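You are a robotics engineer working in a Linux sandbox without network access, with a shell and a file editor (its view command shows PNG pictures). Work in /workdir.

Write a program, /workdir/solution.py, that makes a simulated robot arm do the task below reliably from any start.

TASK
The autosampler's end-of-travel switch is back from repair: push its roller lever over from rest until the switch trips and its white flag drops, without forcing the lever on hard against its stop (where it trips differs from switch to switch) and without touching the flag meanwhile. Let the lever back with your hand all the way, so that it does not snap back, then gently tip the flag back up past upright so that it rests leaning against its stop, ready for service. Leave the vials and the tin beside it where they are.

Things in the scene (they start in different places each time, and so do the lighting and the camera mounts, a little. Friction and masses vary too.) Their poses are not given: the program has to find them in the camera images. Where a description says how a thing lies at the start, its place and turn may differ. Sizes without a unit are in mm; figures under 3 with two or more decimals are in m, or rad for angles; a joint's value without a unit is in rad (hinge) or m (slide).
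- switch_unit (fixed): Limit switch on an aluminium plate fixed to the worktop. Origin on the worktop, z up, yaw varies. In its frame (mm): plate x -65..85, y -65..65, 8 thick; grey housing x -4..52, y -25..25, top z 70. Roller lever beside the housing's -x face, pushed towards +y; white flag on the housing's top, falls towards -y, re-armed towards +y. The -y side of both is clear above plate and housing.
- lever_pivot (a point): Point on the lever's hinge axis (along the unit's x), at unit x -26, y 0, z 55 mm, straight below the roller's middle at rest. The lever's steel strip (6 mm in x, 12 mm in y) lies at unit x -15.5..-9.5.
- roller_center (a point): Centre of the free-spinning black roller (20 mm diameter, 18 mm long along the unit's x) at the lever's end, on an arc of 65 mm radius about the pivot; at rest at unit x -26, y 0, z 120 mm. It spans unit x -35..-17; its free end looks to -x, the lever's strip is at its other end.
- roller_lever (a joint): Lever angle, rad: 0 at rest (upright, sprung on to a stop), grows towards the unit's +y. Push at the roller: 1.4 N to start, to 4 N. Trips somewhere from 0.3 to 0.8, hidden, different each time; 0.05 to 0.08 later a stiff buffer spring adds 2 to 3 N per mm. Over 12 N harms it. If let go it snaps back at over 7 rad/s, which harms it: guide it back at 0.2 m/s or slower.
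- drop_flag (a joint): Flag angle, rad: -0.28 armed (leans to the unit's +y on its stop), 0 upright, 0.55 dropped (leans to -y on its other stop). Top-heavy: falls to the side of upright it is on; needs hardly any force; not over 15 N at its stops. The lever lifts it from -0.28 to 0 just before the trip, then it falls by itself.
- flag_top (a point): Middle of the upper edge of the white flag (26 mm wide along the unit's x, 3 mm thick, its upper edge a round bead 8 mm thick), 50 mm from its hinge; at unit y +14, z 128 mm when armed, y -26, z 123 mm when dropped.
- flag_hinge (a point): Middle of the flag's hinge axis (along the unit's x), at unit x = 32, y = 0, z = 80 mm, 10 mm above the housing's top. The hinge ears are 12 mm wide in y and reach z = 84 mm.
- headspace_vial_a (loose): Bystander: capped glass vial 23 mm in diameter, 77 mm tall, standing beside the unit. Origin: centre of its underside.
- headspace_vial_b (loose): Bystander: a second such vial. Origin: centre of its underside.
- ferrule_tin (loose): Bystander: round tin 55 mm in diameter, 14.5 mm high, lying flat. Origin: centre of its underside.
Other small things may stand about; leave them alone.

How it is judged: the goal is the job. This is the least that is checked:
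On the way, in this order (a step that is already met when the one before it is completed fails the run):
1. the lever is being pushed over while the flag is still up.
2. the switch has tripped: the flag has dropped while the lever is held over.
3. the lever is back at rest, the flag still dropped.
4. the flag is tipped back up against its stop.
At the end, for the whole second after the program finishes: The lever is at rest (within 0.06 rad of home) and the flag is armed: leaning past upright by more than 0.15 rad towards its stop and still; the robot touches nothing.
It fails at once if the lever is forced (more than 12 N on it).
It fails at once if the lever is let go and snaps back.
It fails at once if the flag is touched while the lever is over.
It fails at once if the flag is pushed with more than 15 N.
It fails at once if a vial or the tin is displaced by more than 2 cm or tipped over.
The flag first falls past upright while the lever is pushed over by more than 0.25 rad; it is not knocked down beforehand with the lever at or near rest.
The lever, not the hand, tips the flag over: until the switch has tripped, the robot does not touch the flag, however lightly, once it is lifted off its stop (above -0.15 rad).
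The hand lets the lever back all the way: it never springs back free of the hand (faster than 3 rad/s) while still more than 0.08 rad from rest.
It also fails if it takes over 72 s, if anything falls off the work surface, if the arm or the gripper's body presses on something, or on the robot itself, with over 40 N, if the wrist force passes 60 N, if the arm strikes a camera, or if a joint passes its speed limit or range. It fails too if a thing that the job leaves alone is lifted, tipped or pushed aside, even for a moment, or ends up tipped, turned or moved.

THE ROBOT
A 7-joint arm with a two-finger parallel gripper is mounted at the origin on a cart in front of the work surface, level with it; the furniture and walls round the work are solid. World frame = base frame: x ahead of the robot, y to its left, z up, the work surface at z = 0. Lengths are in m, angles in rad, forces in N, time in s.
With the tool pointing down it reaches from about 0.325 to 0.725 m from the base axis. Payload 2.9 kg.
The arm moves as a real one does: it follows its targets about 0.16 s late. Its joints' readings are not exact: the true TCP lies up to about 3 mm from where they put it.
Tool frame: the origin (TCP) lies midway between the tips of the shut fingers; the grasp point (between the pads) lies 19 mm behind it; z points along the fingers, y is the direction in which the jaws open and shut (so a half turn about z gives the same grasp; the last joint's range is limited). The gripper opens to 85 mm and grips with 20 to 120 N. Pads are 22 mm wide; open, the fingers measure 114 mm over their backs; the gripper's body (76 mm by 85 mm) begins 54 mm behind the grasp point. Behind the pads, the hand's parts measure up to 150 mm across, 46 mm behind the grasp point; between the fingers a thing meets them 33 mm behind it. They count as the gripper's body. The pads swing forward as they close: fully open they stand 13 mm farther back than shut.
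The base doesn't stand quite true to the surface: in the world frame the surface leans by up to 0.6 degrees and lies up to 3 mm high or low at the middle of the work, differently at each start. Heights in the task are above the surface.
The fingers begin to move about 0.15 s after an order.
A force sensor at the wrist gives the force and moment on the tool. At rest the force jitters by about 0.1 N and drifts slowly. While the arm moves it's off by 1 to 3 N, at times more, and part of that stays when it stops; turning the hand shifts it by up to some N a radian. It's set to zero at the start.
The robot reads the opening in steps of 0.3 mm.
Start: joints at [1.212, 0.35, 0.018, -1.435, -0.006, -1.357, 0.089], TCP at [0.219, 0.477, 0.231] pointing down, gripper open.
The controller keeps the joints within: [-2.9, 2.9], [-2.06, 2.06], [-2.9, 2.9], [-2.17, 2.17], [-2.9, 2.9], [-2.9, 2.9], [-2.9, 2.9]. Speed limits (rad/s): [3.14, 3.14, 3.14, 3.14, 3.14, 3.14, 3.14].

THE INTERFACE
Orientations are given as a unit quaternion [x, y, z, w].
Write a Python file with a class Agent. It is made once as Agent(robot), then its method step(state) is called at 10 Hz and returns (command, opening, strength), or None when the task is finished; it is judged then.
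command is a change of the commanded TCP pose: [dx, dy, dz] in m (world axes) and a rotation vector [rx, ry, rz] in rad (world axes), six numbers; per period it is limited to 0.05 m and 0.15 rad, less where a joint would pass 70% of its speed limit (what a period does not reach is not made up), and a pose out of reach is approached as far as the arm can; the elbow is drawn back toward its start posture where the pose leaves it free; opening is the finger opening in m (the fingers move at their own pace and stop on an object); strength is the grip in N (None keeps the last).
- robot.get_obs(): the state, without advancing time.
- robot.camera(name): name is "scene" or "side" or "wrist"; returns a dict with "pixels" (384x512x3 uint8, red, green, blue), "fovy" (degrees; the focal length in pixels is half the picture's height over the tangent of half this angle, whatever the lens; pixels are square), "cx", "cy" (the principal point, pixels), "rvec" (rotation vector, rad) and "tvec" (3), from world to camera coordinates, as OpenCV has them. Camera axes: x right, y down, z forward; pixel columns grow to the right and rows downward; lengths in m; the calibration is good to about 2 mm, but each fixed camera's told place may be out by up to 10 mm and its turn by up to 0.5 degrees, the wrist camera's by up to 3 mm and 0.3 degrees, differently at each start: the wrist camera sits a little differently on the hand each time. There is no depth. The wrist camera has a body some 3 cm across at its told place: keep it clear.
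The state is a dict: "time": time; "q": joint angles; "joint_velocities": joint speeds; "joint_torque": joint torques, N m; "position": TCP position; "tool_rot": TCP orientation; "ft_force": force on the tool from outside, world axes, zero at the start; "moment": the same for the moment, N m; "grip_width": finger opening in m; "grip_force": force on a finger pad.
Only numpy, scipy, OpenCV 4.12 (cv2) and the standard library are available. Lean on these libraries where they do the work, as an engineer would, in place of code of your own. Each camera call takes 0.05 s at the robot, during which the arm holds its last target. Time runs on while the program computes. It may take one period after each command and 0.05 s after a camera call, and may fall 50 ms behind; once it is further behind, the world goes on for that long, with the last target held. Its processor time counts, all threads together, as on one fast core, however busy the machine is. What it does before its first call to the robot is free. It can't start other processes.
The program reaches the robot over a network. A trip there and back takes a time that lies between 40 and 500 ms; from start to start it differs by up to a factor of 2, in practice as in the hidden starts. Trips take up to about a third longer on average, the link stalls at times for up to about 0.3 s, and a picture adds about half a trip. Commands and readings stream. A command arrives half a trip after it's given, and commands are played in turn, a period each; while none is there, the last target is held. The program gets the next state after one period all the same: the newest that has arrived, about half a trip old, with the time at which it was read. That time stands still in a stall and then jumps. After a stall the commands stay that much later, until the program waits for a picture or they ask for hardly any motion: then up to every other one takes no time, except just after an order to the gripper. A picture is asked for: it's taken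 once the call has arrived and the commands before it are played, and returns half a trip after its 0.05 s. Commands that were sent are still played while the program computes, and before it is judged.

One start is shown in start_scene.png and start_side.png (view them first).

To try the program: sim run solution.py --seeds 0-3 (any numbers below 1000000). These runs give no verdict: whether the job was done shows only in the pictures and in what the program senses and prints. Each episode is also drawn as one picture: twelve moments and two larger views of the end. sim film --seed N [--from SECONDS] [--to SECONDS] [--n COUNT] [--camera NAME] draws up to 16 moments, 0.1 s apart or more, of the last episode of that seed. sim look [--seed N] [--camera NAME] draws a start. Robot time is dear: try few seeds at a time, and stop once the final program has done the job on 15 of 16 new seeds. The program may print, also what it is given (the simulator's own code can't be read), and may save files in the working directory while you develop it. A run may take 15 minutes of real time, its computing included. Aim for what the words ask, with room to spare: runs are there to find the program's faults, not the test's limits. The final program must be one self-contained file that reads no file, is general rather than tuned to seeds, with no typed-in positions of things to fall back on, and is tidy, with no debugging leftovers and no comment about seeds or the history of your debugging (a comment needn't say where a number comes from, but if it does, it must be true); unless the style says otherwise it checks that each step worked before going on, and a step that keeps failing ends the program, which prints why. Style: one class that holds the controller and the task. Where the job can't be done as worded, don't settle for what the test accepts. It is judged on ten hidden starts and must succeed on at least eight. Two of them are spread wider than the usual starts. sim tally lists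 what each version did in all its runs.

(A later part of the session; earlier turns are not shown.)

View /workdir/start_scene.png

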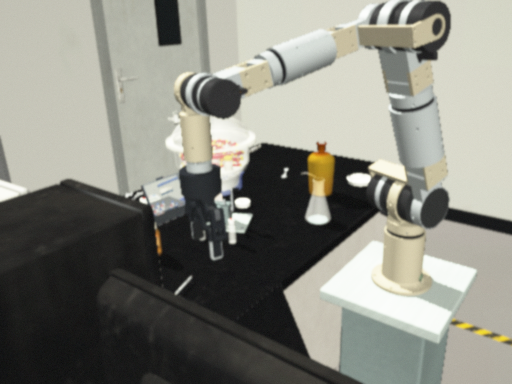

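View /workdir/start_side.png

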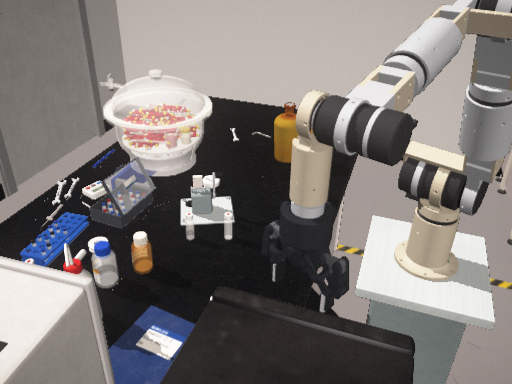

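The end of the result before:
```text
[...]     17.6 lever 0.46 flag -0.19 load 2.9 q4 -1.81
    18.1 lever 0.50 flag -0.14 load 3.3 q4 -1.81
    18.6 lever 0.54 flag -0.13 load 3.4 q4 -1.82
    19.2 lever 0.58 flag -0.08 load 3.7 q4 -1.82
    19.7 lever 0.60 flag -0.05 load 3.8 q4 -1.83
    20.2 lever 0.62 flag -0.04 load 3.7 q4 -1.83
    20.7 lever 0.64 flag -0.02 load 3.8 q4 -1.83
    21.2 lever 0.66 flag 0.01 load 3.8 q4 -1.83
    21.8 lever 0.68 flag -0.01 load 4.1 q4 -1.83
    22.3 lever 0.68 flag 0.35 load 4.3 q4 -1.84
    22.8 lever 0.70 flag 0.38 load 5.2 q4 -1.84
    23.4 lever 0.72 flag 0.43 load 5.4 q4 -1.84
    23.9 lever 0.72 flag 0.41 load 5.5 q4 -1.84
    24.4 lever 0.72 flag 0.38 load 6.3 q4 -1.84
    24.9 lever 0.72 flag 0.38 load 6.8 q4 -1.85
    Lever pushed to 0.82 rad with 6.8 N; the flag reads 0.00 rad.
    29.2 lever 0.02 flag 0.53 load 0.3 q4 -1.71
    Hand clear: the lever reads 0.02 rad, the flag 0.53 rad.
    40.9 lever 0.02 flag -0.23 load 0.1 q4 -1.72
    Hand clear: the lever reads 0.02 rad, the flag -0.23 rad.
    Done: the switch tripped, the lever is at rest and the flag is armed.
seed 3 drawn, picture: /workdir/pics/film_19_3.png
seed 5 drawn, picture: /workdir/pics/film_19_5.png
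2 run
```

```bash
cd /workdir; sim run solution.py --seeds 100-115 | grep -v drawn; cat solution.py
```

```text
seed 100: ran (29.0 s, 0.12 s of it while the program computed)
  peaks (forces smoothed over 0.04 s; joint_speed as a share of its limit): {'wrist_N': 3.71, 'joint_speed': 0.26}
  printed:
    Unit found at x 0.555, y -0.061, z -0.004, yaw -0.35.
    Lever pushed to 0.34 rad with 2.9 N; the flag reads 0.43 rad.
    Hand clear: the lever reads -0.02 rad, the flag 0.46 rad.
    Hand clear: the lever reads -0.00 rad, the flag -0.26 rad.
    Done: the switch tripped, the lever is at rest and the flag is armed.
seed 101: ran (35.04 s, 0.23 s of it while the program computed)
  peaks (forces smoothed over 0.04 s; joint_speed as a share of its limit): {'wrist_N': 4.98, 'joint_speed': 0.24}
  printed:
    Unit found at x 0.560, y -0.093, z -0.003, yaw -0.01.
    Lever pushed to 0.64 rad with 4.3 N; the flag reads 0.41 rad.
    Hand clear: the lever reads -0.00 rad, the flag 0.50 rad.
    Hand clear: the lever reads -0.00 rad, the flag -0.26 rad.
    Done: the switch tripped, the lever is at rest and the flag is armed.
seed 102: ran (33.4 s, 0.14 s of it while the program computed)
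  peaks (forces smoothed over 0.04 s; joint_speed as a share of its limit): {'wrist_N': 4.11, 'joint_speed': 0.21}
  printed:
    Unit found at x 0.573, y 0.082, z -0.007, yaw -0.35.
    Lever pushed to 0.44 rad with 3.2 N; the flag reads 0.44 rad.
    Hand clear: the lever reads -0.06 rad, the flag 0.47 rad.
    Hand clear: the lever reads -0.06 rad, the flag -0.25 rad.
    Done: the switch tripped, the lever is at rest and the flag is armed.
seed 103: ran (31.88 s, 0.17 s of it while the program computed)
  peaks (forces smoothed over 0.04 s; joint_speed as a share of its limit): {'wrist_N': 3.88, 'joint_speed': 0.23}
  printed:
    Unit found at x 0.572, y -0.209, z -0.007, yaw -0.04.
    Lever pushed to 0.38 rad with 2.9 N; the flag reads 0.47 rad.
    Hand clear: the lever reads -0.00 rad, the flag 0.52 rad.
    Hand clear: the lever reads -0.00 rad, the flag -0.25 rad.
    Done: the switch tripped, the lever is at rest and the flag is armed.
seed 104: ran (34.27 s, 0.15 s of it while the program computed)
  peaks (forces smoothed over 0.04 s; joint_speed as a share of its limit): {'wrist_N': 4.53, 'joint_speed': 0.29}
  printed:
    Unit found at x 0.602, y 0.034, z -0.004, yaw -0.62.
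    Lever pushed to 0.60 rad with 3.7 N; the flag reads 0.41 rad.
    Hand clear: the lever reads -0.02 rad, the flag 0.50 rad.
    Hand clear: the lever reads -0.04 rad, the flag -0.25 rad.
    Done: the switch tripped, the lever is at rest and the flag is armed.
seed 105: ran (35.8 s, 0.17 s of it while the program computed)
  peaks (forces smoothed over 0.04 s; joint_speed as a share of its limit): {'wrist_N': 4.74, 'joint_speed': 0.26}
  printed:
    Unit found at x 0.497, y 0.174, z -0.001, yaw 0.03.
    Lever pushed to 0.56 rad with 3.7 N; the flag reads 0.41 rad.
    Hand clear: the lever reads -0.04 rad, the flag 0.49 rad.
    Hand clear: the lever reads -0.04 rad, the flag -0.25 rad.
    Done: the switch tripped, the lever is at rest and the flag is armed.
seed 106: ran (29.96 s, 0.17 s of it while the program computed)
  peaks (forces smoothed over 0.04 s; joint_speed as a share of its limit): {'wrist_N': 3.31, 'joint_speed': 0.29}
  printed:
    Unit found at x 0.484, y -0.156, z -0.003, yaw -0.11.
    Lever pushed to 0.32 rad with 2.7 N; the flag reads 0.50 rad.
    Hand clear: the lever reads -0.02 rad, the flag 0.52 rad.
    Hand clear: the lever reads -0.02 rad, the flag -0.23 rad.
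    Done: the switch tripped, the lever is at rest and the flag is armed.
seed 107: ran (36.03 s, 0.27 s of it while the program computed)
  peaks (forces smoothed over 0.04 s; joint_speed as a share of its limit): {'wrist_N': 5.12, 'joint_speed': 0.28}
  printed:
    Unit found at x 0.572, y -0.117, z -0.005, yaw 0.35.
    Lever pushed to 0.54 rad with 4.1 N; the flag reads 0.44 rad.
    Hand clear: the lever reads -0.02 rad, the flag 0.52 rad.
    Hand clear: the lever reads -0.02 rad, the flag -0.25 rad.
    Done: the switch tripped, the lever is at rest and the flag is armed.
seed 108: ran (34.66 s, 0.16 s of it while the program computed)
  peaks (forces smoothed over 0.04 s; joint_speed as a share of its limit): {'wrist_N': 4.8, 'joint_speed': 0.28}
  printed:
    Unit found at x 0.489, y 0.093, z -0.002, yaw -0.11.
    Lever pushed to 0.62 rad with 4.1 N; the flag reads 0.46 rad.
    Hand clear: the lever reads -0.02 rad, the flag 0.49 rad.
    Hand clear: the lever reads -0.02 rad, the flag -0.23 rad.
    Done: the switch tripped, the lever is at rest and the flag is armed.
seed 109: ran (32.92 s, 0.14 s of it while the program computed)
  peaks (forces smoothed over 0.04 s; joint_speed as a share of its limit): {'wrist_N': 4.12, 'joint_speed': 0.26}
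  printed:
    Unit found at x 0.595, y 0.080, z -0.001, yaw -0.51.
    Lever pushed to 0.52 rad with 3.1 N; the flag reads 0.41 rad.
    Hand clear: the lever reads -0.00 rad, the flag 0.47 rad.
    Hand clear: the lever reads -0.00 rad, the flag -0.28 rad.
    Done: the switch tripped, the lever is at rest and the flag is armed.
seed 110: ran (34.78 s, 0.14 s of it while the program computed)
  peaks (forces smoothed over 0.04 s; joint_speed as a share of its limit): {'wrist_N': 3.8, 'joint_speed': 0.25}
  printed:
    Unit found at x 0.556, y 0.029, z -0.000, yaw 0.40.
    Lever pushed to 0.66 rad with 3.9 N; the flag reads 0.43 rad.
    Hand clear: the lever reads 0.02 rad, the flag 0.49 rad.
    Hand clear: the lever reads 0.02 rad, the flag -0.25 rad.
    Done: the switch tripped, the lever is at rest and the flag is armed.
seed 111: ran (31.96 s, 0.14 s of it while the program computed)
  peaks (forces smoothed over 0.04 s; joint_speed as a share of its limit): {'wrist_N': 4.26, 'joint_speed': 0.31}
  printed:
    Unit found at x 0.446, y -0.175, z 0.001, yaw 0.43.
    Lever pushed to 0.44 rad with 3.3 N; the flag reads 0.41 rad.
    Hand clear: the lever reads -0.00 rad, the flag 0.46 rad.
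    Hand clear: the lever reads -0.00 rad, the flag -0.25 rad.
    Done: the switch tripped, the lever is at rest and the flag is armed.
seed 112: ran (37.73 s, 0.18 s of it while the program computed)
  peaks (forces smoothed over 0.04 s; joint_speed as a share of its limit): {'wrist_N': 5.88, 'joint_speed': 0.28}
  printed:
    Unit found at x 0.581, y -0.022, z -0.005, yaw -0.89.
    Lever pushed to 0.72 rad with 4.0 N; the flag reads 0.41 rad.
    Hand clear: the lever reads -0.02 rad, the flag 0.53 rad.
    Hand clear: the lever reads -0.02 rad, the flag -0.25 rad.
    Done: the switch tripped, the lever is at rest and the flag is armed.
seed 113: ran (33.88 s, 0.23 s of it while the program computed)
  peaks (forces smoothed over 0.04 s; joint_speed as a share of its limit): {'wrist_N': 3.95, 'joint_speed': 0.22}
  printed:
    Unit found at x 0.612, y -0.081, z -0.001, yaw 0.06.
    Lever pushed to 0.56 rad with 3.6 N; the flag reads 0.40 rad.
    Hand clear: the lever reads -0.04 rad, the flag 0.47 rad.
    Hand clear: the lever reads -0.02 rad, the flag -0.25 rad.
    Done: the switch tripped, the lever is at rest and the flag is armed.
seed 114: ran (35.16 s, 0.23 s of it while the program computed)
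  peaks (forces smoothed over 0.04 s; joint_speed as a share of its limit): {'wrist_N': 4.54, 'joint_speed': 0.32}
  printed:
    Unit found at x 0.542, y -0.172, z -0.006, yaw 0.50.
    Lever pushed to 0.50 rad with 3.5 N; the flag reads 0.41 rad.
    Hand clear: the lever reads -0.00 rad, the flag 0.49 rad.
    Hand clear: the lever reads -0.00 rad, the flag -0.26 rad.
    Done: the switch tripped, the lever is at rest and the flag is armed.
seed 115: ran (39.4 s, 0.26 s of it while the program computed)
  peaks (forces smoothed over 0.04 s; joint_speed as a share of its limit): {'wrist_N': 6.04, 'joint_speed': 0.25}
  printed:
    Unit found at x 0.616, y -0.078, z -0.008, yaw 0.20.
    Lever pushed to 0.72 rad with 4.5 N; the flag reads 0.44 rad.
    Hand clear: the lever reads -0.04 rad, the flag 0.52 rad.
    Hand clear: the lever reads -0.04 rad, the flag -0.25 rad.
    Done: the switch tripped, the lever is at rest and the flag is armed.
16 run
"""Trip a limit switch by its roller lever, guide the lever back and re-arm its flag.

The wrist camera finds the unit by its plate and reads the flag's angle. Lever and flag are
both pushed along their arcs with the flat back of the shut fingers. Lengths are in m, angles
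in rad. The unit's pose is [x, y, z, yaw]; other points are in its frame unless said otherwise.
"""
import cv2
import numpy as np
from scipy.optimize import least_squares
from scipy.spatial.transform import Rotation

PERIOD = 0.1
GRIP = 20.0

# The switch unit.
PLATE_CENTRE = np.array([0.010, 0.0, 0.008])
PLATE_HALF = np.array([0.075, 0.065])
HOUSING_TOP = np.array([[-4, -25, 70], [52, -25, 70], [52, 25, 70], [-4, 25, 70]]) / 1000
PIVOT = np.array([-0.026, 0.0, 0.055])
LEVER_LENGTH, ROLLER_RADIUS = 0.065, 0.010
STRIP_OFFSET, STRIP_HALF = 0.0135, 0.006
HINGE = np.array([0.032, 0.0, 0.080])
FLAG_LENGTH, BEAD_RADIUS, FLAG_HALF = 0.050, 0.004, 0.013
FLAG_ARMED, FLAG_DROPPED = -0.28, 0.55

# The hand.
FINGER_BACK, FINGER_RISE = 0.014, 0.022  # Pushing spot: off the tool's axis, behind the TCP.
WRIST_LENGTH = 0.313                     # From the wrist's centre to the TCP.
WRIST_MIN_RADIUS = 0.39                  # Nearer to the base's axis the elbow runs out of range.

# Places of the TCP from which to look.
SEARCH_POINTS = np.array([[0.53, 0.0, 0.34], [0.48, -0.18, 0.34], [0.48, 0.18, 0.34]])  # World frame.
SURVEY_POINT = np.array([-0.040, 0.0, 0.21])
INSPECT_POINT = np.array([-0.030, -0.012, 0.16])
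CLEAR_HEIGHT = 0.16

# The two pushes. The hand leans towards the unit's +y to keep the finger about square to the arc.
LEVER_LEAN, FLAG_LEAN = 0.40, -0.20
STRIP_MARGIN = 0.005                     # The fingers meet the roller this far towards its free end.
LEVER_CLEAR, FLAG_CLEAR = -0.18, 0.77    # Angles at which the finger stands off the part.
LEVER_WATCH, LEVER_MAX = 0.20, 0.95      # Between these the flag is read after every step.
FLAG_TIPPED = -0.09                      # The finger carries the flag this far.
FLAG_LEANING, FLAG_FALLEN = -0.12, 0.15  # Readings beyond these are clearly off upright.
FORCE_LIMIT, FLAG_FORCE_LIMIT = 6.5, 4.0

ATTEMPTS = 3
LAST_RETRY_TIME = 56.0


class TaskError(Exception):
    """A step has failed and cannot be retried."""


class Agent:
    """The task is a generator that yields one motion command per period."""

    def __init__(self, robot):
        self.robot = robot
        self.task = self.run()
        self.state = None
        self.goal = None          # Where the commands given so far put the TCP (world frame)
        self.turn = None          # and how they turn the hand.
        self.rest_force = None
        self.camera_slip = 0.0
        self.unit = None

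    def step(self, state):
        self.state = state
        try:
            return next(self.task), 0.0, GRIP
        except StopIteration:
            print("Done: the switch tripped, the lever is at rest and the flag is armed.")
        except TaskError as error:
            print(f"Stopped: {error}.")
        return None

    # ------------------------------------------------------------------ task

    def run(self):
        self.goal = np.array(self.state["position"])
        self.turn = Rotation.from_quat(self.state["tool_rot"])
        yield from self.find_unit()
        print("Unit found at x {:.3f}, y {:.3f}, z {:.3f}, yaw {:.2f}.".format(*self.unit))
        yield from self.trip_switch()
        yield from self.rearm_flag()

    def find_unit(self):
        """Spot the plate from high up, then measure its pose from straight above."""
        tool_to_world = np.vstack([np.c_[self.turn.as_matrix(), self.goal], [0, 0, 0, 1]])
        tool_to_image = self.picture()["matrix"] @ tool_to_world
        yield from self.move(np.r_[self.goal[:2], SEARCH_POINTS[0, 2]])
        for point in SEARCH_POINTS:
            yield from self.move(point, self.pointing_down(0.0), speed=0.25)
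            yield from self.hold(0.3)
            overview = self.picture()
            self.unit, fitting = self.fit_plate(overview, self.spot_plate(overview))
            if fitting < 0.55 or abs(self.unit[2]) > 0.02:
                continue
            self.camera_slip = self.measure_camera_slip({**overview, "matrix": tool_to_image})
            yield from self.move(self.to_world(self.unit, SURVEY_POINT), self.pointing_down(self.unit[3]))
            yield from self.hold(0.6)
            survey = self.picture()
            self.unit, fitting = self.fit_plate(survey, self.unit)
            if fitting < 0.7 or abs(self.unit[2]) > 0.015:
                yield from self.move(point)
                continue
            flipped = self.unit_from_plate(self.to_world(self.unit, PLATE_CENTRE), self.unit[3] + np.pi)
            if self.housing_score([overview, survey], flipped) > self.housing_score([overview, survey], self.unit):
                # Turn by way of the middle of the last joint's range.
                yield from self.move(self.goal, self.pointing_down(self.bearing(self.unit)))
                self.unit = flipped
            return
        raise TaskError("the switch unit was not found")

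    def trip_switch(self):
        """Push the lever in small steps until the flag falls, then guide it back to rest."""
        turn, angle = self.lever_hand(), LEVER_WATCH

        def place(lever):
            """Below zero the finger backs straight off the roller."""
            roller = self.roller_centre(max(lever, 0.0)) - [STRIP_MARGIN, 0, 0]
            return self.pushing_place(roller, ROLLER_RADIUS + LEVER_LENGTH * max(-lever, 0.0), turn)

        for _ in range(ATTEMPTS):
            yield from self.come_down(place(LEVER_CLEAR), turn)
            angle = yield from self.sweep(place, LEVER_CLEAR, angle, 0.4, FORCE_LIMIT)
            flag = FLAG_ARMED
            while flag < FLAG_FALLEN and angle < LEVER_MAX and self.load() < FORCE_LIMIT:
                angle += 0.04 if flag < FLAG_LEANING else 0.02
                yield from self.move(place(angle))
                yield from self.hold(0.2)
                flag = self.flag_angle(self.picture())
            print(f"Lever pushed to {angle:.2f} rad with {self.load():.1f} N; the flag reads {flag:.2f} rad.")
            yield from self.sweep(place, angle, LEVER_CLEAR, 0.4)
            yield from self.go_up()
            if (yield from self.inspect()) > FLAG_FALLEN:
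                return
            if self.state["time"] > LAST_RETRY_TIME:
                break
        raise TaskError("the flag did not drop when the lever was pushed")

    def rearm_flag(self):
        """Carry the flag just past upright, from where it falls on to its stop."""
        turn = self.pointing_down(self.unit[3], FLAG_LEAN)

        def place(flag):
            return self.pushing_place(self.bead_centre(flag), BEAD_RADIUS, turn)

        for attempt in range(ATTEMPTS):
            yield from self.come_down(place(FLAG_CLEAR), turn)
            angle = yield from self.sweep(place, FLAG_CLEAR, FLAG_TIPPED - 0.06 * attempt, 0.3, FLAG_FORCE_LIMIT)
            yield from self.hold(0.5)
            yield from self.sweep(place, angle, FLAG_CLEAR, 0.8)
            yield from self.go_up()
            if (yield from self.inspect()) < FLAG_LEANING:
                return
            if self.state["time"] > LAST_RETRY_TIME:
                break
        raise TaskError("the flag did not come to rest against its stop")

    def inspect(self):
        """Look from clear above: check that the lever is at rest and return the flag's angle."""
        yield from self.move(self.to_world(self.unit, INSPECT_POINT), self.lever_hand())
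        for _ in range(ATTEMPTS):
            yield from self.hold(0.5)
            view = self.picture()
            lever, flag = self.lever_angle(view), self.flag_angle(view)
            print(f"Hand clear: the lever reads {lever:.2f} rad, the flag {flag:.2f} rad.")
            if abs(lever) < 0.12:
                return flag
        raise TaskError("the lever did not come back to rest")

    # -------------------------------------------------------------- geometry

    @staticmethod
    def roller_centre(angle, radius=LEVER_LENGTH):
        return PIVOT + radius * np.stack([0 * angle, np.sin(angle), np.cos(angle)], -1)

    @staticmethod
    def bead_centre(angle):
        return HINGE + FLAG_LENGTH * np.stack([0 * angle, -np.sin(angle), np.cos(angle)], -1)

    @staticmethod
    def bearing(point):
        return np.arctan2(point[1], point[0])

    @staticmethod
    def pointing_down(yaw, lean=0.0, pitch=0.0):
        """The hand's turn with the camera on the `yaw` side; the wrist leans left and pitches ahead."""
        return Rotation.from_euler("ZXY", [yaw, -lean, pitch]) * Rotation.from_euler("x", np.pi)

    def lever_hand(self):
        """The hand's turn for the lever, pitched no more than it takes to keep the elbow in range."""
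        farthest = self.roller_centre(LEVER_MAX)
        for pitch in np.linspace(0.0, 0.25, 6):
            turn = self.pointing_down(self.unit[3], LEVER_LEAN, pitch)
            wrist = self.pushing_place(farthest, ROLLER_RADIUS, turn) - turn.apply([0, 0, WRIST_LENGTH])
            if np.hypot(*wrist[:2]) > WRIST_MIN_RADIUS:
                break
        return turn

    def pushing_place(self, centre, radius, turn):
        """World place of the TCP at which the finger's back touches a round part from the -y side."""
        return self.to_world(self.unit, centre) + turn.apply([0, radius + FINGER_BACK, FINGER_RISE])

    @staticmethod
    def to_world(unit, points):
        return np.asarray(points) @ Rotation.from_euler("z", unit[3]).as_matrix().T + unit[:3]

    @staticmethod
    def to_unit(unit, points):
        return (points - unit[:3]) @ Rotation.from_euler("z", unit[3]).as_matrix()

    @staticmethod
    def unit_from_plate(centre, yaw):
        return np.r_[centre - Rotation.from_euler("z", yaw).apply(PLATE_CENTRE), yaw]

    # ---------------------------------------------------------------- motion

    @staticmethod
    def ramp(seconds):
        """Progress from 0 to 1 at the end of each period, easing in and out."""
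        u = np.linspace(0, 1, int(seconds / PERIOD) + 2)[1:]
        return u * u * (3 - 2 * u)

    def load(self):
        """The force on the hand in the plane of the arcs; friction along the hinges is left out."""
        force = Rotation.from_euler("z", -self.unit[3]).apply(self.state["ft_force"] - self.rest_force)
        return np.hypot(force[1], force[2])

    def command(self, goal, turn):
        change = np.r_[goal - self.goal, (turn * self.turn.inv()).as_rotvec()]
        self.goal, self.turn = goal, turn
        return change

    def hold(self, seconds):
        for _ in range(round(seconds / PERIOD)):
            yield np.zeros(6)

    def move(self, goal, turn=None, speed=0.15):
        """Move in a straight line, turning on the way."""
        start, start_turn = self.goal, self.turn
        spin = np.zeros(3) if turn is None else (turn * start_turn.inv()).as_rotvec()
        for share in self.ramp(max(np.linalg.norm(goal - start) / speed, np.linalg.norm(spin) / 0.6)):
            yield self.command(start + share * (goal - start), Rotation.from_rotvec(share * spin) * start_turn)

    def sweep(self, place, start, end, rate, force_limit=np.inf):
        """Follow place(s) from start to end, or until the load is too high; returns the s reached."""
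        for s in start + (end - start) * self.ramp(abs(end - start) / rate):
            yield self.command(place(s), self.turn)
            if self.load() > force_limit:
                break
        return s

    def settle(self):
        """Let the arm come to rest, take out its position error and zero the force."""
        yield from self.hold(0.5)
        self.picture()
        self.rest_force = np.array(self.state["ft_force"])
        yield np.r_[self.goal - self.state["position"], np.zeros(3)]

    def come_down(self, goal, turn):
        """Go over the goal at a clear height and lower the hand to it, watching for contact."""
        def place(height):
            return np.r_[goal[:2], height]

        yield from self.move(place(CLEAR_HEIGHT), turn)
        yield from self.settle()
        yield from self.sweep(place, CLEAR_HEIGHT, goal[2], 0.05, FORCE_LIMIT)
        if self.load() > FORCE_LIMIT:
            yield from self.go_up()
            raise TaskError("the hand met something on its way down")
        yield from self.settle()

    def go_up(self):
        yield from self.move(np.r_[self.goal[:2], CLEAR_HEIGHT], speed=0.08)

    # ---------------------------------------------------------------- vision

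    def picture(self):
        """Take a wrist picture, which waits for the commands to be played, and refresh the state."""
        shot = self.robot.camera("wrist")
        self.state = self.robot.get_obs()
        focal = shot["pixels"].shape[0] / 2 / np.tan(np.radians(shot["fovy"]) / 2)
        lens = np.array([[focal, 0, shot["cx"]], [0, focal, shot["cy"]], [0, 0, 1]])
        rotation = Rotation.from_rotvec(shot["rvec"]).as_matrix()
        offset = shot["tvec"] + np.array([self.camera_slip, 0, 0])
        grey = cv2.cvtColor(shot["pixels"], cv2.COLOR_RGB2GRAY).astype(np.float32)
        return {"grey": grey, "smooth": cv2.GaussianBlur(grey, (0, 0), 0.8),
                "matrix": lens @ np.c_[rotation, offset], "eye": -rotation.T @ offset}

    @staticmethod
    def project(view, points):
        scaled = points @ view["matrix"][:, :3].T + view["matrix"][:, 3]
        return scaled[..., :2] / scaled[..., 2:]

    @staticmethod
    def read(image, pixels, outside=0.0):
        table = np.float32(pixels).reshape(len(pixels), -1, 2)
        return cv2.remap(image, table, None, cv2.INTER_LINEAR, borderValue=outside).reshape(pixels.shape[:-1])

    def measure_camera_slip(self, view):
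        """The camera's sideways mounting error, from the two pale pads; the view is in the tool's frame."""
        across = np.arange(-0.020, 0.020, 0.0002)
        grid = np.stack(np.meshgrid([0.011], across, np.linspace(-0.036, -0.024, 9)), -1).reshape(-1, 3)
        profile = self.read(view["grey"], self.project(view, grid)).reshape(len(across), -1).mean(1)
        off_middle = abs(np.arange(-50, 51) * 0.0002)
        pads = (off_middle > 0.0015) & (off_middle < 0.0068)
        match = cv2.matchTemplate(np.float32(profile), np.float32(pads), cv2.TM_CCOEFF_NORMED).ravel()
        return across[match.argmax() + 50] if match.max() > 0.6 else 0.0

    def spot_plate(self, view):
        """Rough pose, taken to face away from the base: the best bright rectangle in a plan view."""
        cell, reach, band = 0.004, 29, 0.016
        xs, ys = np.arange(0.15, 0.95, cell), np.arange(-0.6, 0.6, cell)
        grid = np.stack(np.meshgrid(xs, ys, [PLATE_CENTRE[2]], indexing="ij"), -1)[:, :, 0]
        plan = self.read(view["grey"], self.project(view, grid), outside=128.0)
        dx, dy = np.mgrid[-reach:reach + 1, -reach:reach + 1] * cell
        matches = []
        for yaw in np.radians(np.arange(-90, 90, 4)):
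            c, s = np.cos(yaw), np.sin(yaw)
            out = np.maximum(abs(c * dx + s * dy) - PLATE_HALF[0], abs(c * dy - s * dx) - PLATE_HALF[1])
            inner, outer = (out < 0) & (out > -band), (out > 0) & (out < band)
            score = cv2.filter2D(plan, -1, np.float32(inner / inner.sum() - outer / outer.sum()))
            matches.append((score.max(), score.argmax(), yaw))
        _, index, yaw = max(matches)
        centre = grid.reshape(-1, 3)[index]
        half_turns = round((yaw - self.bearing(centre)) / np.pi)
        return self.unit_from_plate(centre, yaw - half_turns * np.pi)

    def fit_plate(self, view, unit):
        """Fit the pose to the plate's rim; also returns the share of the rim that fits."""
        along = np.linspace(-0.9, 0.9, 25)
        normals = np.repeat([[1.0, 0, 0], [-1, 0, 0], [0, 1, 0], [0, -1, 0]], len(along), axis=0)
        sideways = abs(normals[:, [1, 0, 2]]) * np.tile(along, 4)[:, None]
        rim = PLATE_CENTRE + (normals + sideways) * np.r_[PLATE_HALF, 0]

        def misfit(pose, edge, across):
            return ((self.project(view, self.to_world(pose, rim)) - edge) * across).sum(1)

        for span in (0.015, 0.004):
            offsets = np.linspace(-span, span, 81)
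            probes = self.to_world(unit, rim[:, None] + normals[:, None] * offsets[:, None])
            pixels = self.project(view, probes)
            profile = self.read(view["grey"], pixels, outside=255.0)
            fall = -np.gradient(profile, axis=1)
            weight = np.clip(fall - 0.5 * fall.max(1, keepdims=True), 0, None) + 1e-9
            edge = (pixels * weight[..., None]).sum(1) / weight.sum(1)[:, None]
            across = pixels[:, -1] - pixels[:, 0]
            across /= np.linalg.norm(across, axis=1, keepdims=True)
            fit = least_squares(misfit, unit, args=(edge, across), loss="cauchy", f_scale=0.5,
                                x_scale=[1, 1, 1, 10], max_nfev=30)
            unit = fit.x
        return unit, np.mean((abs(fit.fun) < 1.0) & (profile[:, 0] - profile[:, -1] > 30))

    def edge_score(self, view, unit, starts, ends, slack):
        """How clearly (0 to 1) each segment shows as an edge, at most `slack` pixels off."""
        a, b = (self.project(view, self.to_world(unit, p))[:, None, None] for p in (starts, ends))
        along = (b - a) / np.linalg.norm(b - a, axis=-1, keepdims=True)
        across = along[..., ::-1] * [1, -1]
        shifts = np.arange(-slack, slack + 0.5)[:, None, None]
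        pixels = a + (b - a) * np.linspace(0.1, 0.9, 12)[:, None] + across * shifts
        step, ripple = (self.read(view["smooth"], pixels + d) - self.read(view["smooth"], pixels - d)
                        for d in (across, along))
        return (step ** 2 / (step ** 2 + (3 * ripple) ** 2 + 12.0 ** 2)).mean(-1).max(-1)

    def housing_score(self, views, unit):
        """How clearly the housing's top shows, which tells the plate's two ends apart."""
        ends = np.roll(HOUSING_TOP, 1, axis=0)
        return sum(self.edge_score(view, unit, HOUSING_TOP, ends, 2).sum() for view in views)

    def flag_angle(self, view):
        """The angle at which the bead's outline shows best, its edges stopping at its corners."""
        unit, fitting = self.fit_plate(view, self.unit)
        if fitting < 0.5:
            unit = self.unit
        angles, slides = (grid.ravel() for grid in np.meshgrid(
            np.arange(FLAG_ARMED - 0.06, FLAG_DROPPED + 0.06, 0.015), np.linspace(-0.002, 0.002, 5)))
        beads = self.bead_centre(angles) + np.outer(slides, [1, 0, 0])
        outward = np.cross([1, 0, 0], self.to_unit(unit, view["eye"]) - beads)
        outward *= BEAD_RADIUS / np.linalg.norm(outward, axis=1, keepdims=True)

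        def edge(*corners):
            """Corners are in half lengths along the bead and in radii across it."""
            return self.edge_score(view, unit, *(beads + [u * FLAG_HALF, 0, 0] + v * outward for u, v in corners), 1)

        score = 0.0
        for side in (-1, 1):
            score += edge((-1, side), (1, side)) + edge((side, -1), (side, 1))
            score -= (edge((side, 1.3), (side, 2.8)) + edge((1.2 * side, 1), (1.7 * side, 1))) / 2
        return angles[np.argmax(score)]

    def lever_angle(self, view):
        """The angle at which both long edges of the lever's strip show."""
        angles = np.arange(-0.2, LEVER_MAX, 0.02)
        low, high = (self.roller_centre(angles, radius) + [STRIP_OFFSET, 0, 0] for radius in (0.020, 0.050))
        half = STRIP_HALF * np.c_[0 * angles, np.cos(angles), -np.sin(angles)]
        score = sum(self.edge_score(view, self.unit, low + side, high + side, 2) for side in (half, -half))
        return angles[np.argmax(score)]
```

```bash
cd /workdir; python3 - <<'E'
import cv2,glob,numpy as np
t=[]
for s in range(100,116):
    im=cv2.imread(sorted(glob.glob('pics/film_*_%d.png'%s))[-1])[675:,:600]
    t.append(cv2.putText(cv2.resize(im,(480,360)),str(s),(400,30),0,0.8,(0,255,0),2))
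cv2.imwrite('pics/ends.png',np.vstack([np.hstack(t[i:i+4]) for i in range(0,16,4)]))
E
sim film --seed 115 --from 19 --to 35 --n 16 --camera wrist; sim tally
```

View /workdir/pics/ends.png

```text
picture: /workdir/pics/part_1_115.png
version 1, p0.py: 1 runs, on seeds 0; peak wrist force 0 N, highest fall 0 mm, largest shift of a thing to be left alone 0 mm
version 2, p1.py: 4 runs, on seeds 0-3; peak wrist force 1 N, highest fall 0 mm, largest shift of a thing to be left alone 0 mm
version 3, ex.py: 2 runs, on seeds 0-1; peak wrist force 15 N, highest fall 0 mm, largest shift of a thing to be left alone 0 mm
version 4, dbg.py: 4 runs, on seeds 1-4; peak wrist force 10 N, highest fall 0 mm, largest shift of a thing to be left alone 0 mm
version 5, dbg.py: 6 runs, on seeds 3-8; peak wrist force 6 N, highest fall 0 mm, largest shift of a thing to be left alone 0 mm
version 6, dbg.py: 2 runs, on seeds 3,5; peak wrist force 7 N, highest fall 0 mm, largest shift of a thing to be left alone 0 mm
version 7, solution.py as it stands: 16 runs, on seeds 100-115; peak wrist force 6 N, highest fall 0 mm, largest shift of a thing to be left alone 0 mm
```

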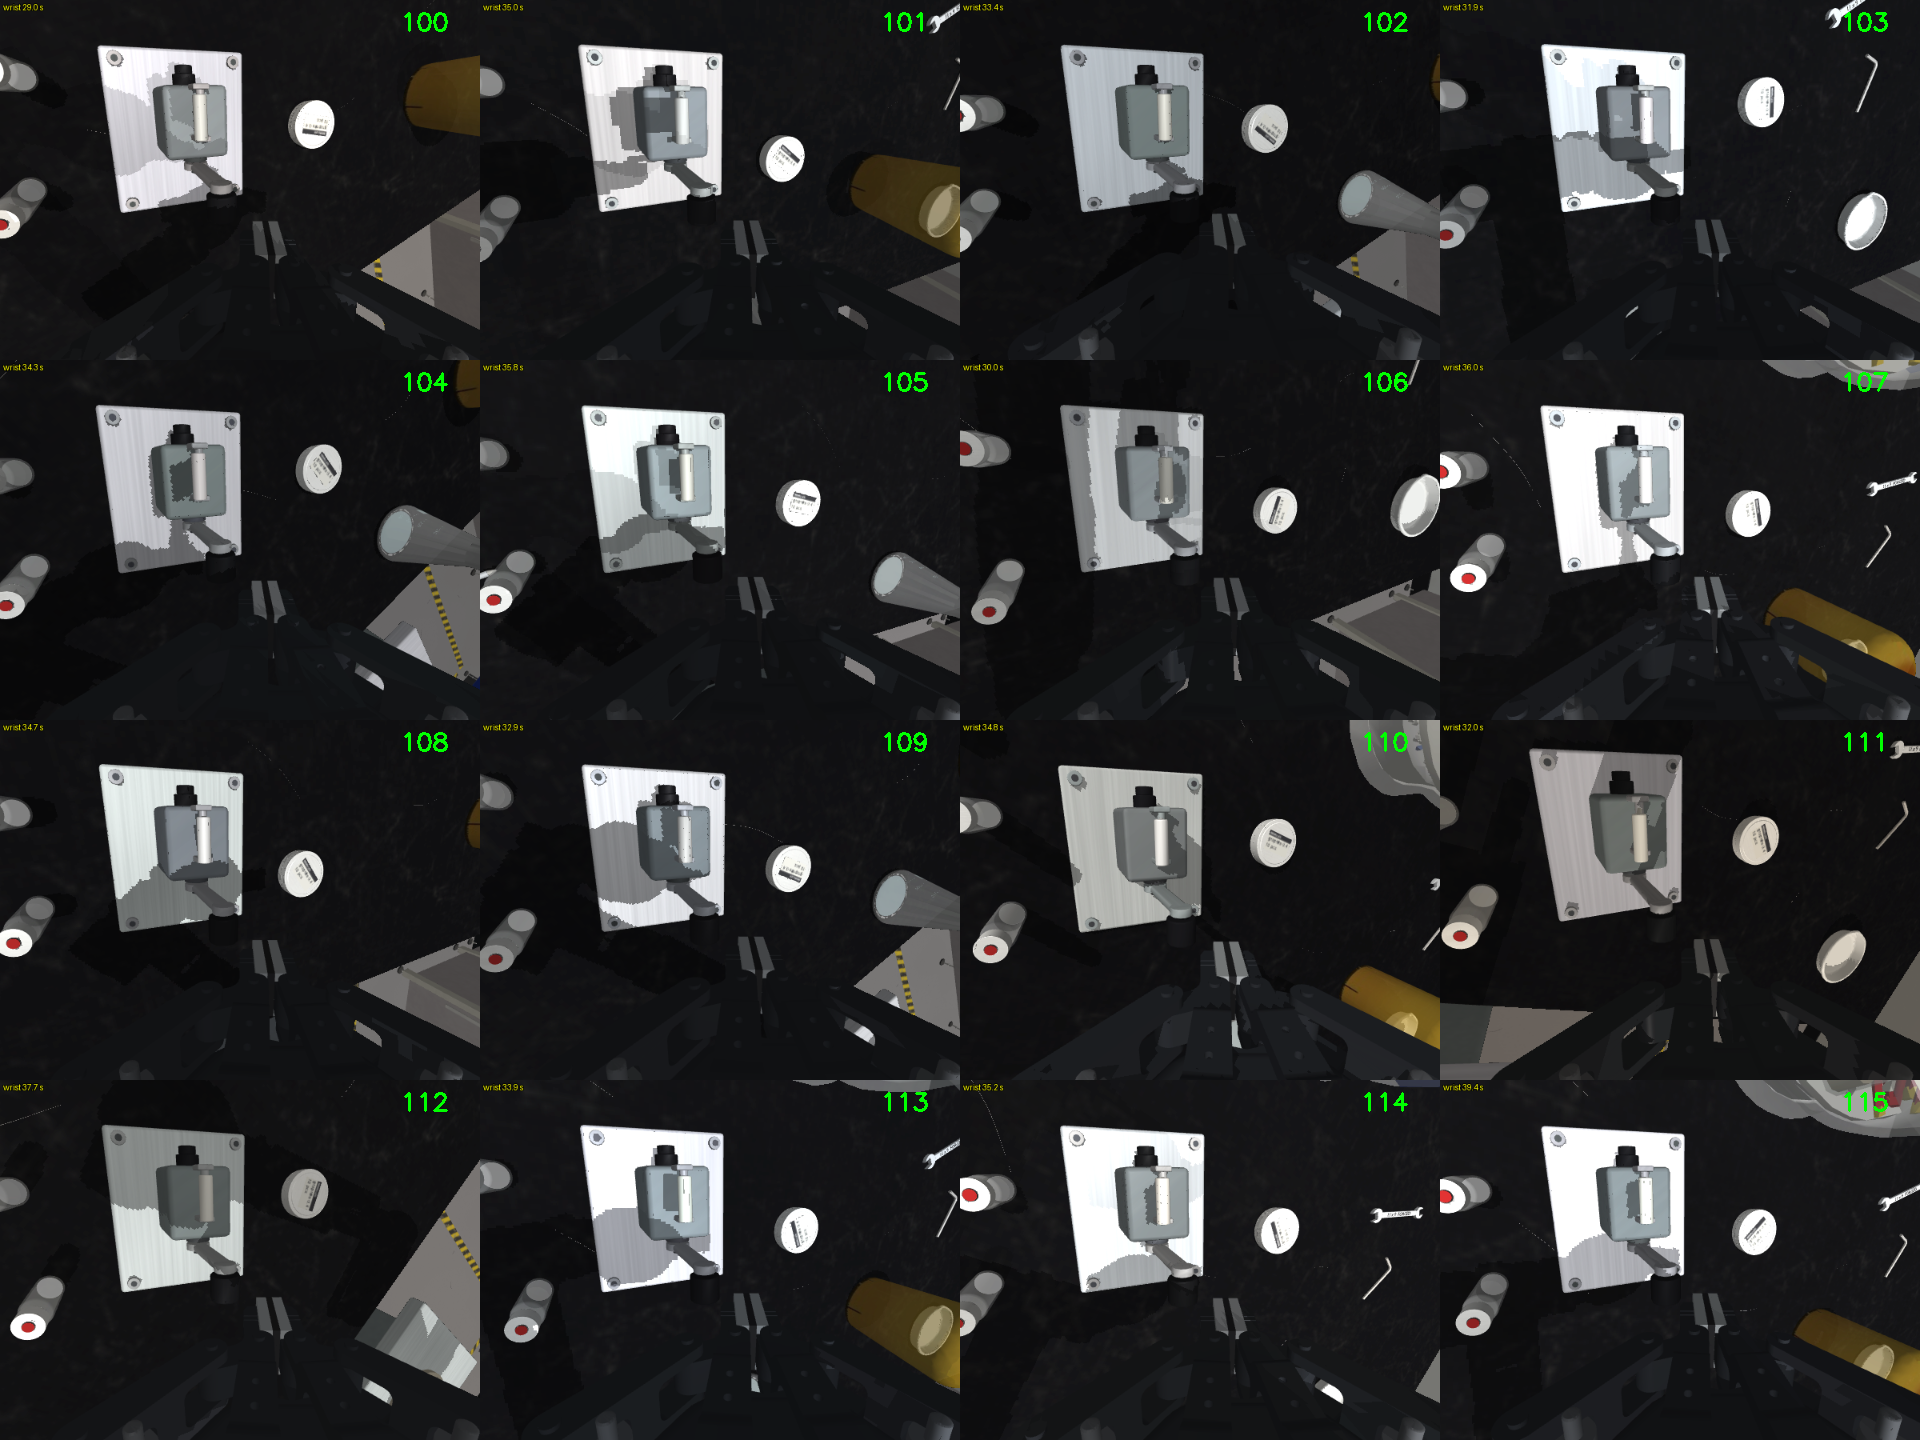

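View /workdir/pics/part_1_115.png

```bash
cd /workdir; rm -rf d __pycache__ p0.py p1.py v*.py off*.py est*.py ex*.py dbg*.py kin.py mk.py; ls
```

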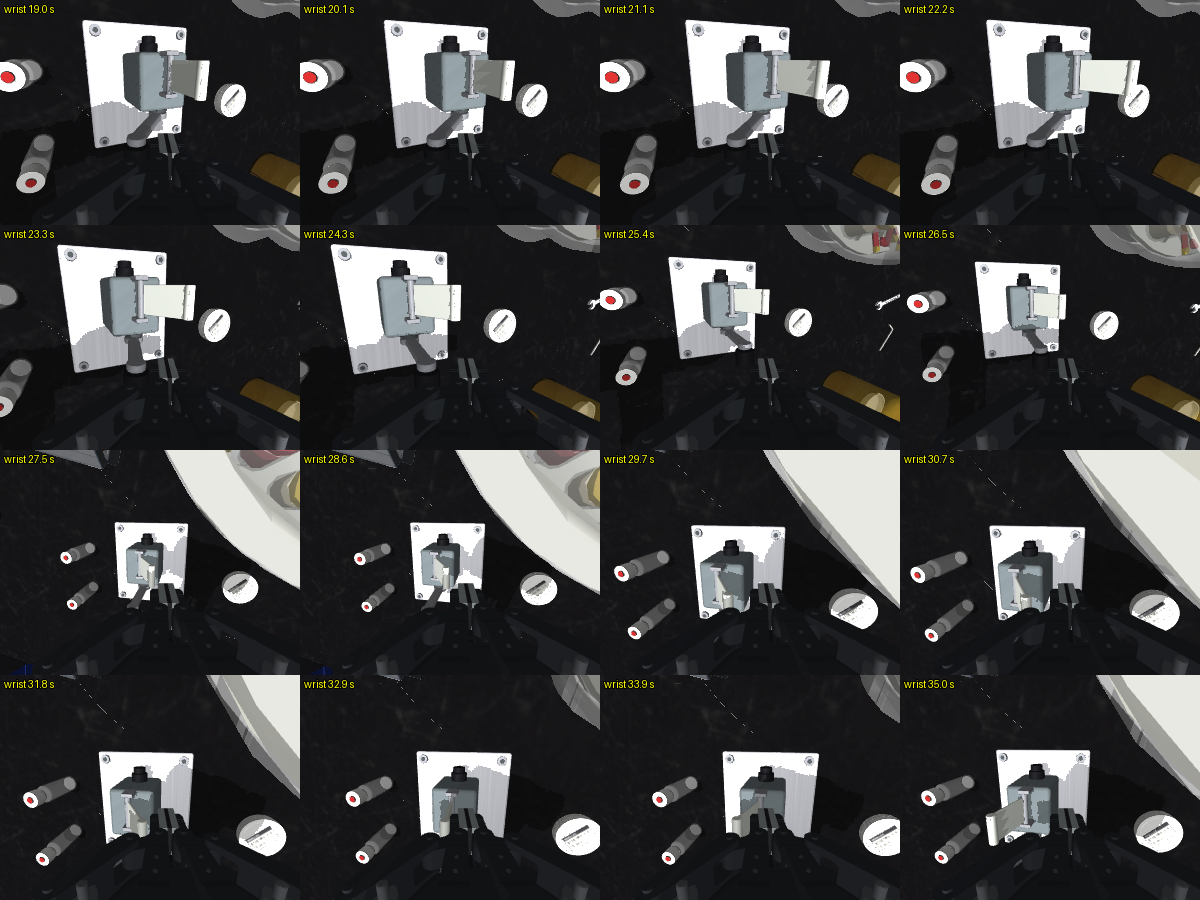

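```text
pics
solution.py
start_scene.png
start_side.png
```

```bash
cd /workdir; sim look --seed 0 --camera side; sim film --seed 103 --from 20 --to 27 --n 4 --camera wrist; sim film --seed 115 --from 27 --to 32 --n 4 --camera side; python3 - <<'E'
import cv2,glob,os
f=max(glob.glob('pics/look_*'),key=os.path.getmtime)
cv2.imwrite('pics/a.png',cv2.resize(cv2.imread(f)[40:240,60:360],None,fx=4,fy=4,interpolation=cv2.INTER_CUBIC))
E
ls pics | grep part
```

View /workdir/pics/a.png

View /workdir/pics/part_2_103.png

```text
picture: /workdir/pics/look_6.png
picture: /workdir/pics/part_2_103.png
picture: /workdir/pics/part_3_115.png
part_0_1.png
part_1_115.png
part_2_103.png
part_3_115.png
```

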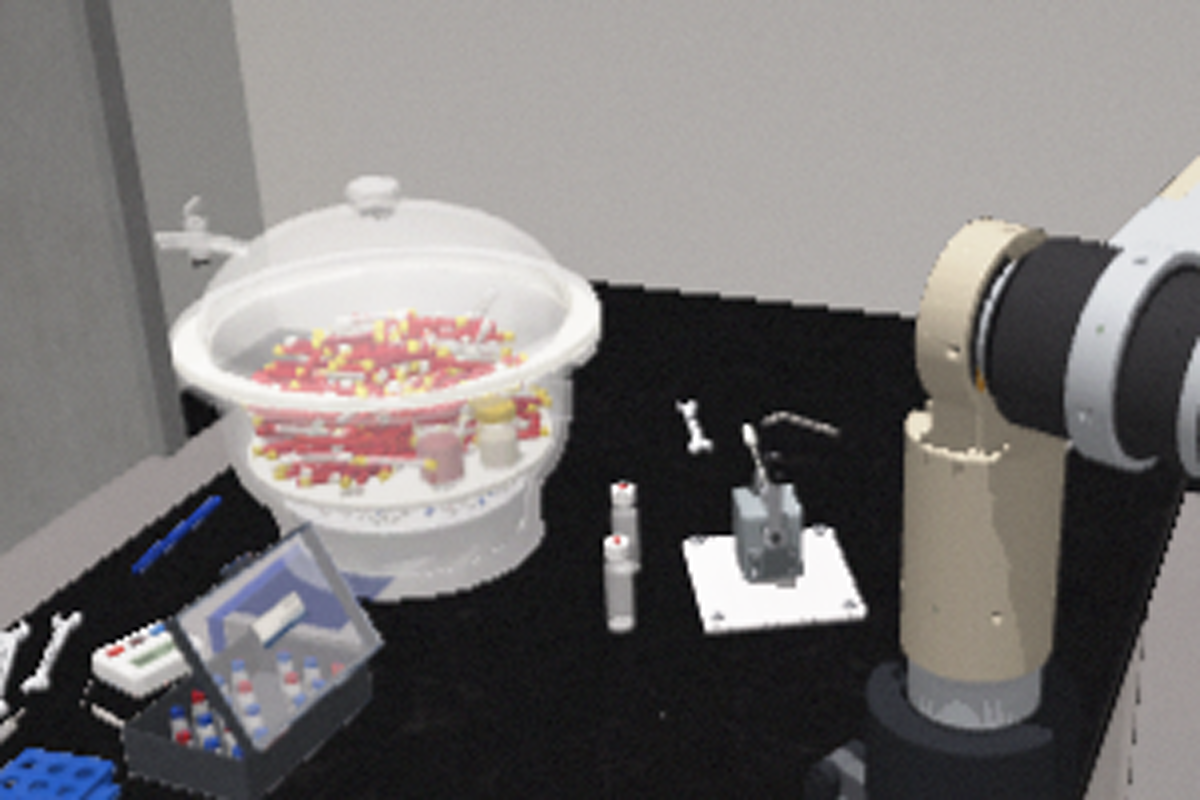

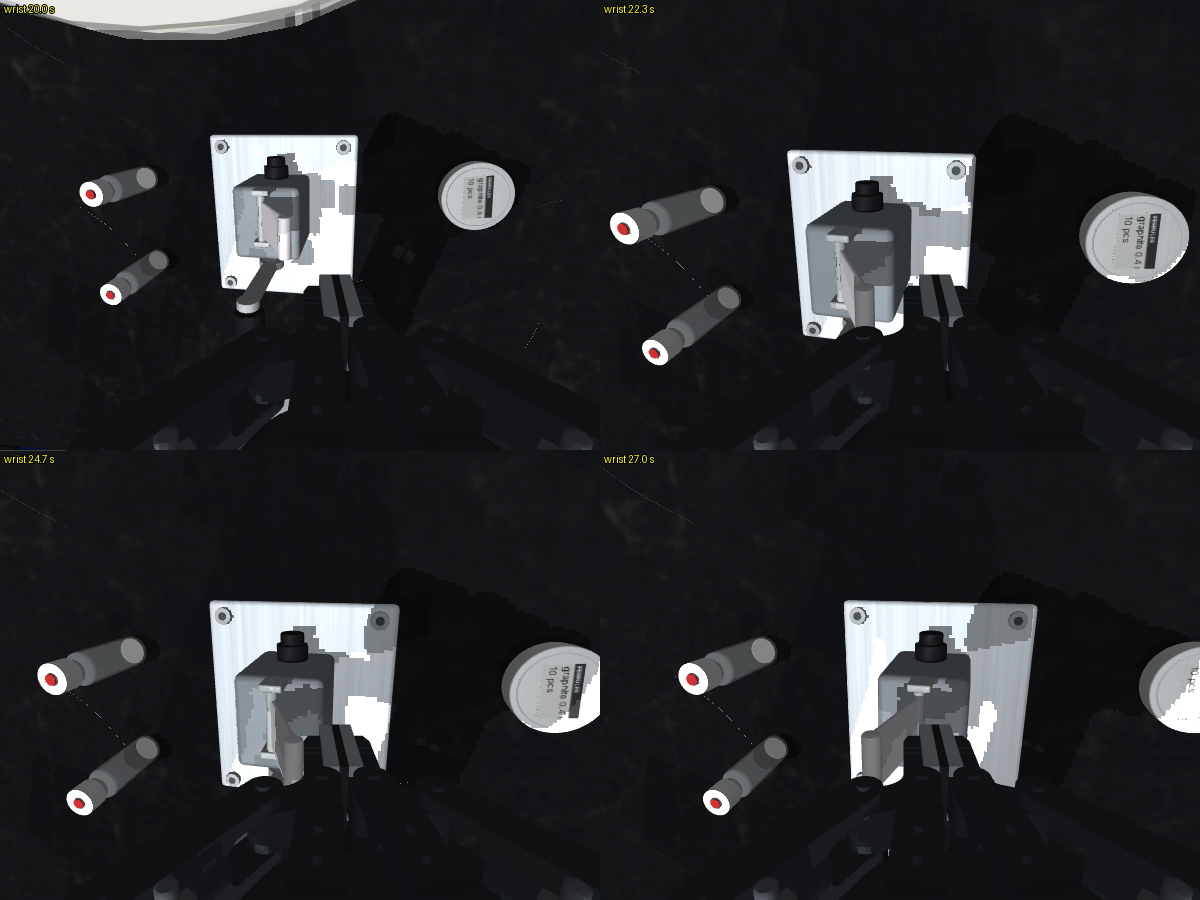

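```bash
cd /workdir; python3 - <<'E'
import numpy as np
from scipy.spatial.transform import Rotation as R
Rc=R.from_rotvec([0.4238,-2.5318,1.4756]).as_matrix(); t=np.array([0.4441,0.1955,1.1721]); e=-Rc.T@t; f=192/np.tan(np.radians(44.765/2))
def ray(u,v): return Rc.T@np.array([(u-248.6)/f,(v-182.8)/f,1])
d=ray(162.5,172); b=e-d*e[2]/d[2]; print('base',b)
for n,(u,v) in dict(rim=(156.7,122.5),knob=(153,87)).items():
    d=ray(u,v); s=(b[:2]-e[:2])@d[:2]/(d[:2]@d[:2]); print(n,e+s*d,53*s/f)
    if n=='rim': c=e+s*d; r=53*s/f
for u in [(0.616,-0.078,.2),(0.572,-0.209,-.04),(0.612,-0.081,.06),(0.62,-0.2,0),(0.62,-0.2,.4),(0.65,-0.15,.3),(0.62,-0.25,.6)]:
    cam=np.r_[u[:2],0]+R.from_euler('z',u[2]).apply([.107,-.06,.235]); print(u,cam.round(3),round(np.hypot(*(cam-c)[:2])-r,3))
E
```

View /workdir/pics/part_3_115.png

```text
base [ 0.86087326 -0.21582975  0.        ]
rim [ 0.86095825 -0.21577749  0.18212805] 0.1720665994514447
knob [ 0.85981824 -0.21647721  0.30060021] 0.16548039756123828
(0.616, -0.078, 0.2) [ 0.733 -0.116  0.235] -0.009
(0.572, -0.209, -0.04) [ 0.677 -0.273  0.235] 0.021
(0.612, -0.081, 0.06) [ 0.722 -0.134  0.235] -0.011
(0.62, -0.2, 0) [ 0.727 -0.26   0.235] -0.031
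(0.62, -0.2, 0.4) [ 0.742 -0.214  0.235] -0.053
(0.65, -0.15, 0.3) [ 0.77  -0.176  0.235] -0.073
(0.62, -0.25, 0.6) [ 0.742 -0.239  0.235] -0.051
```

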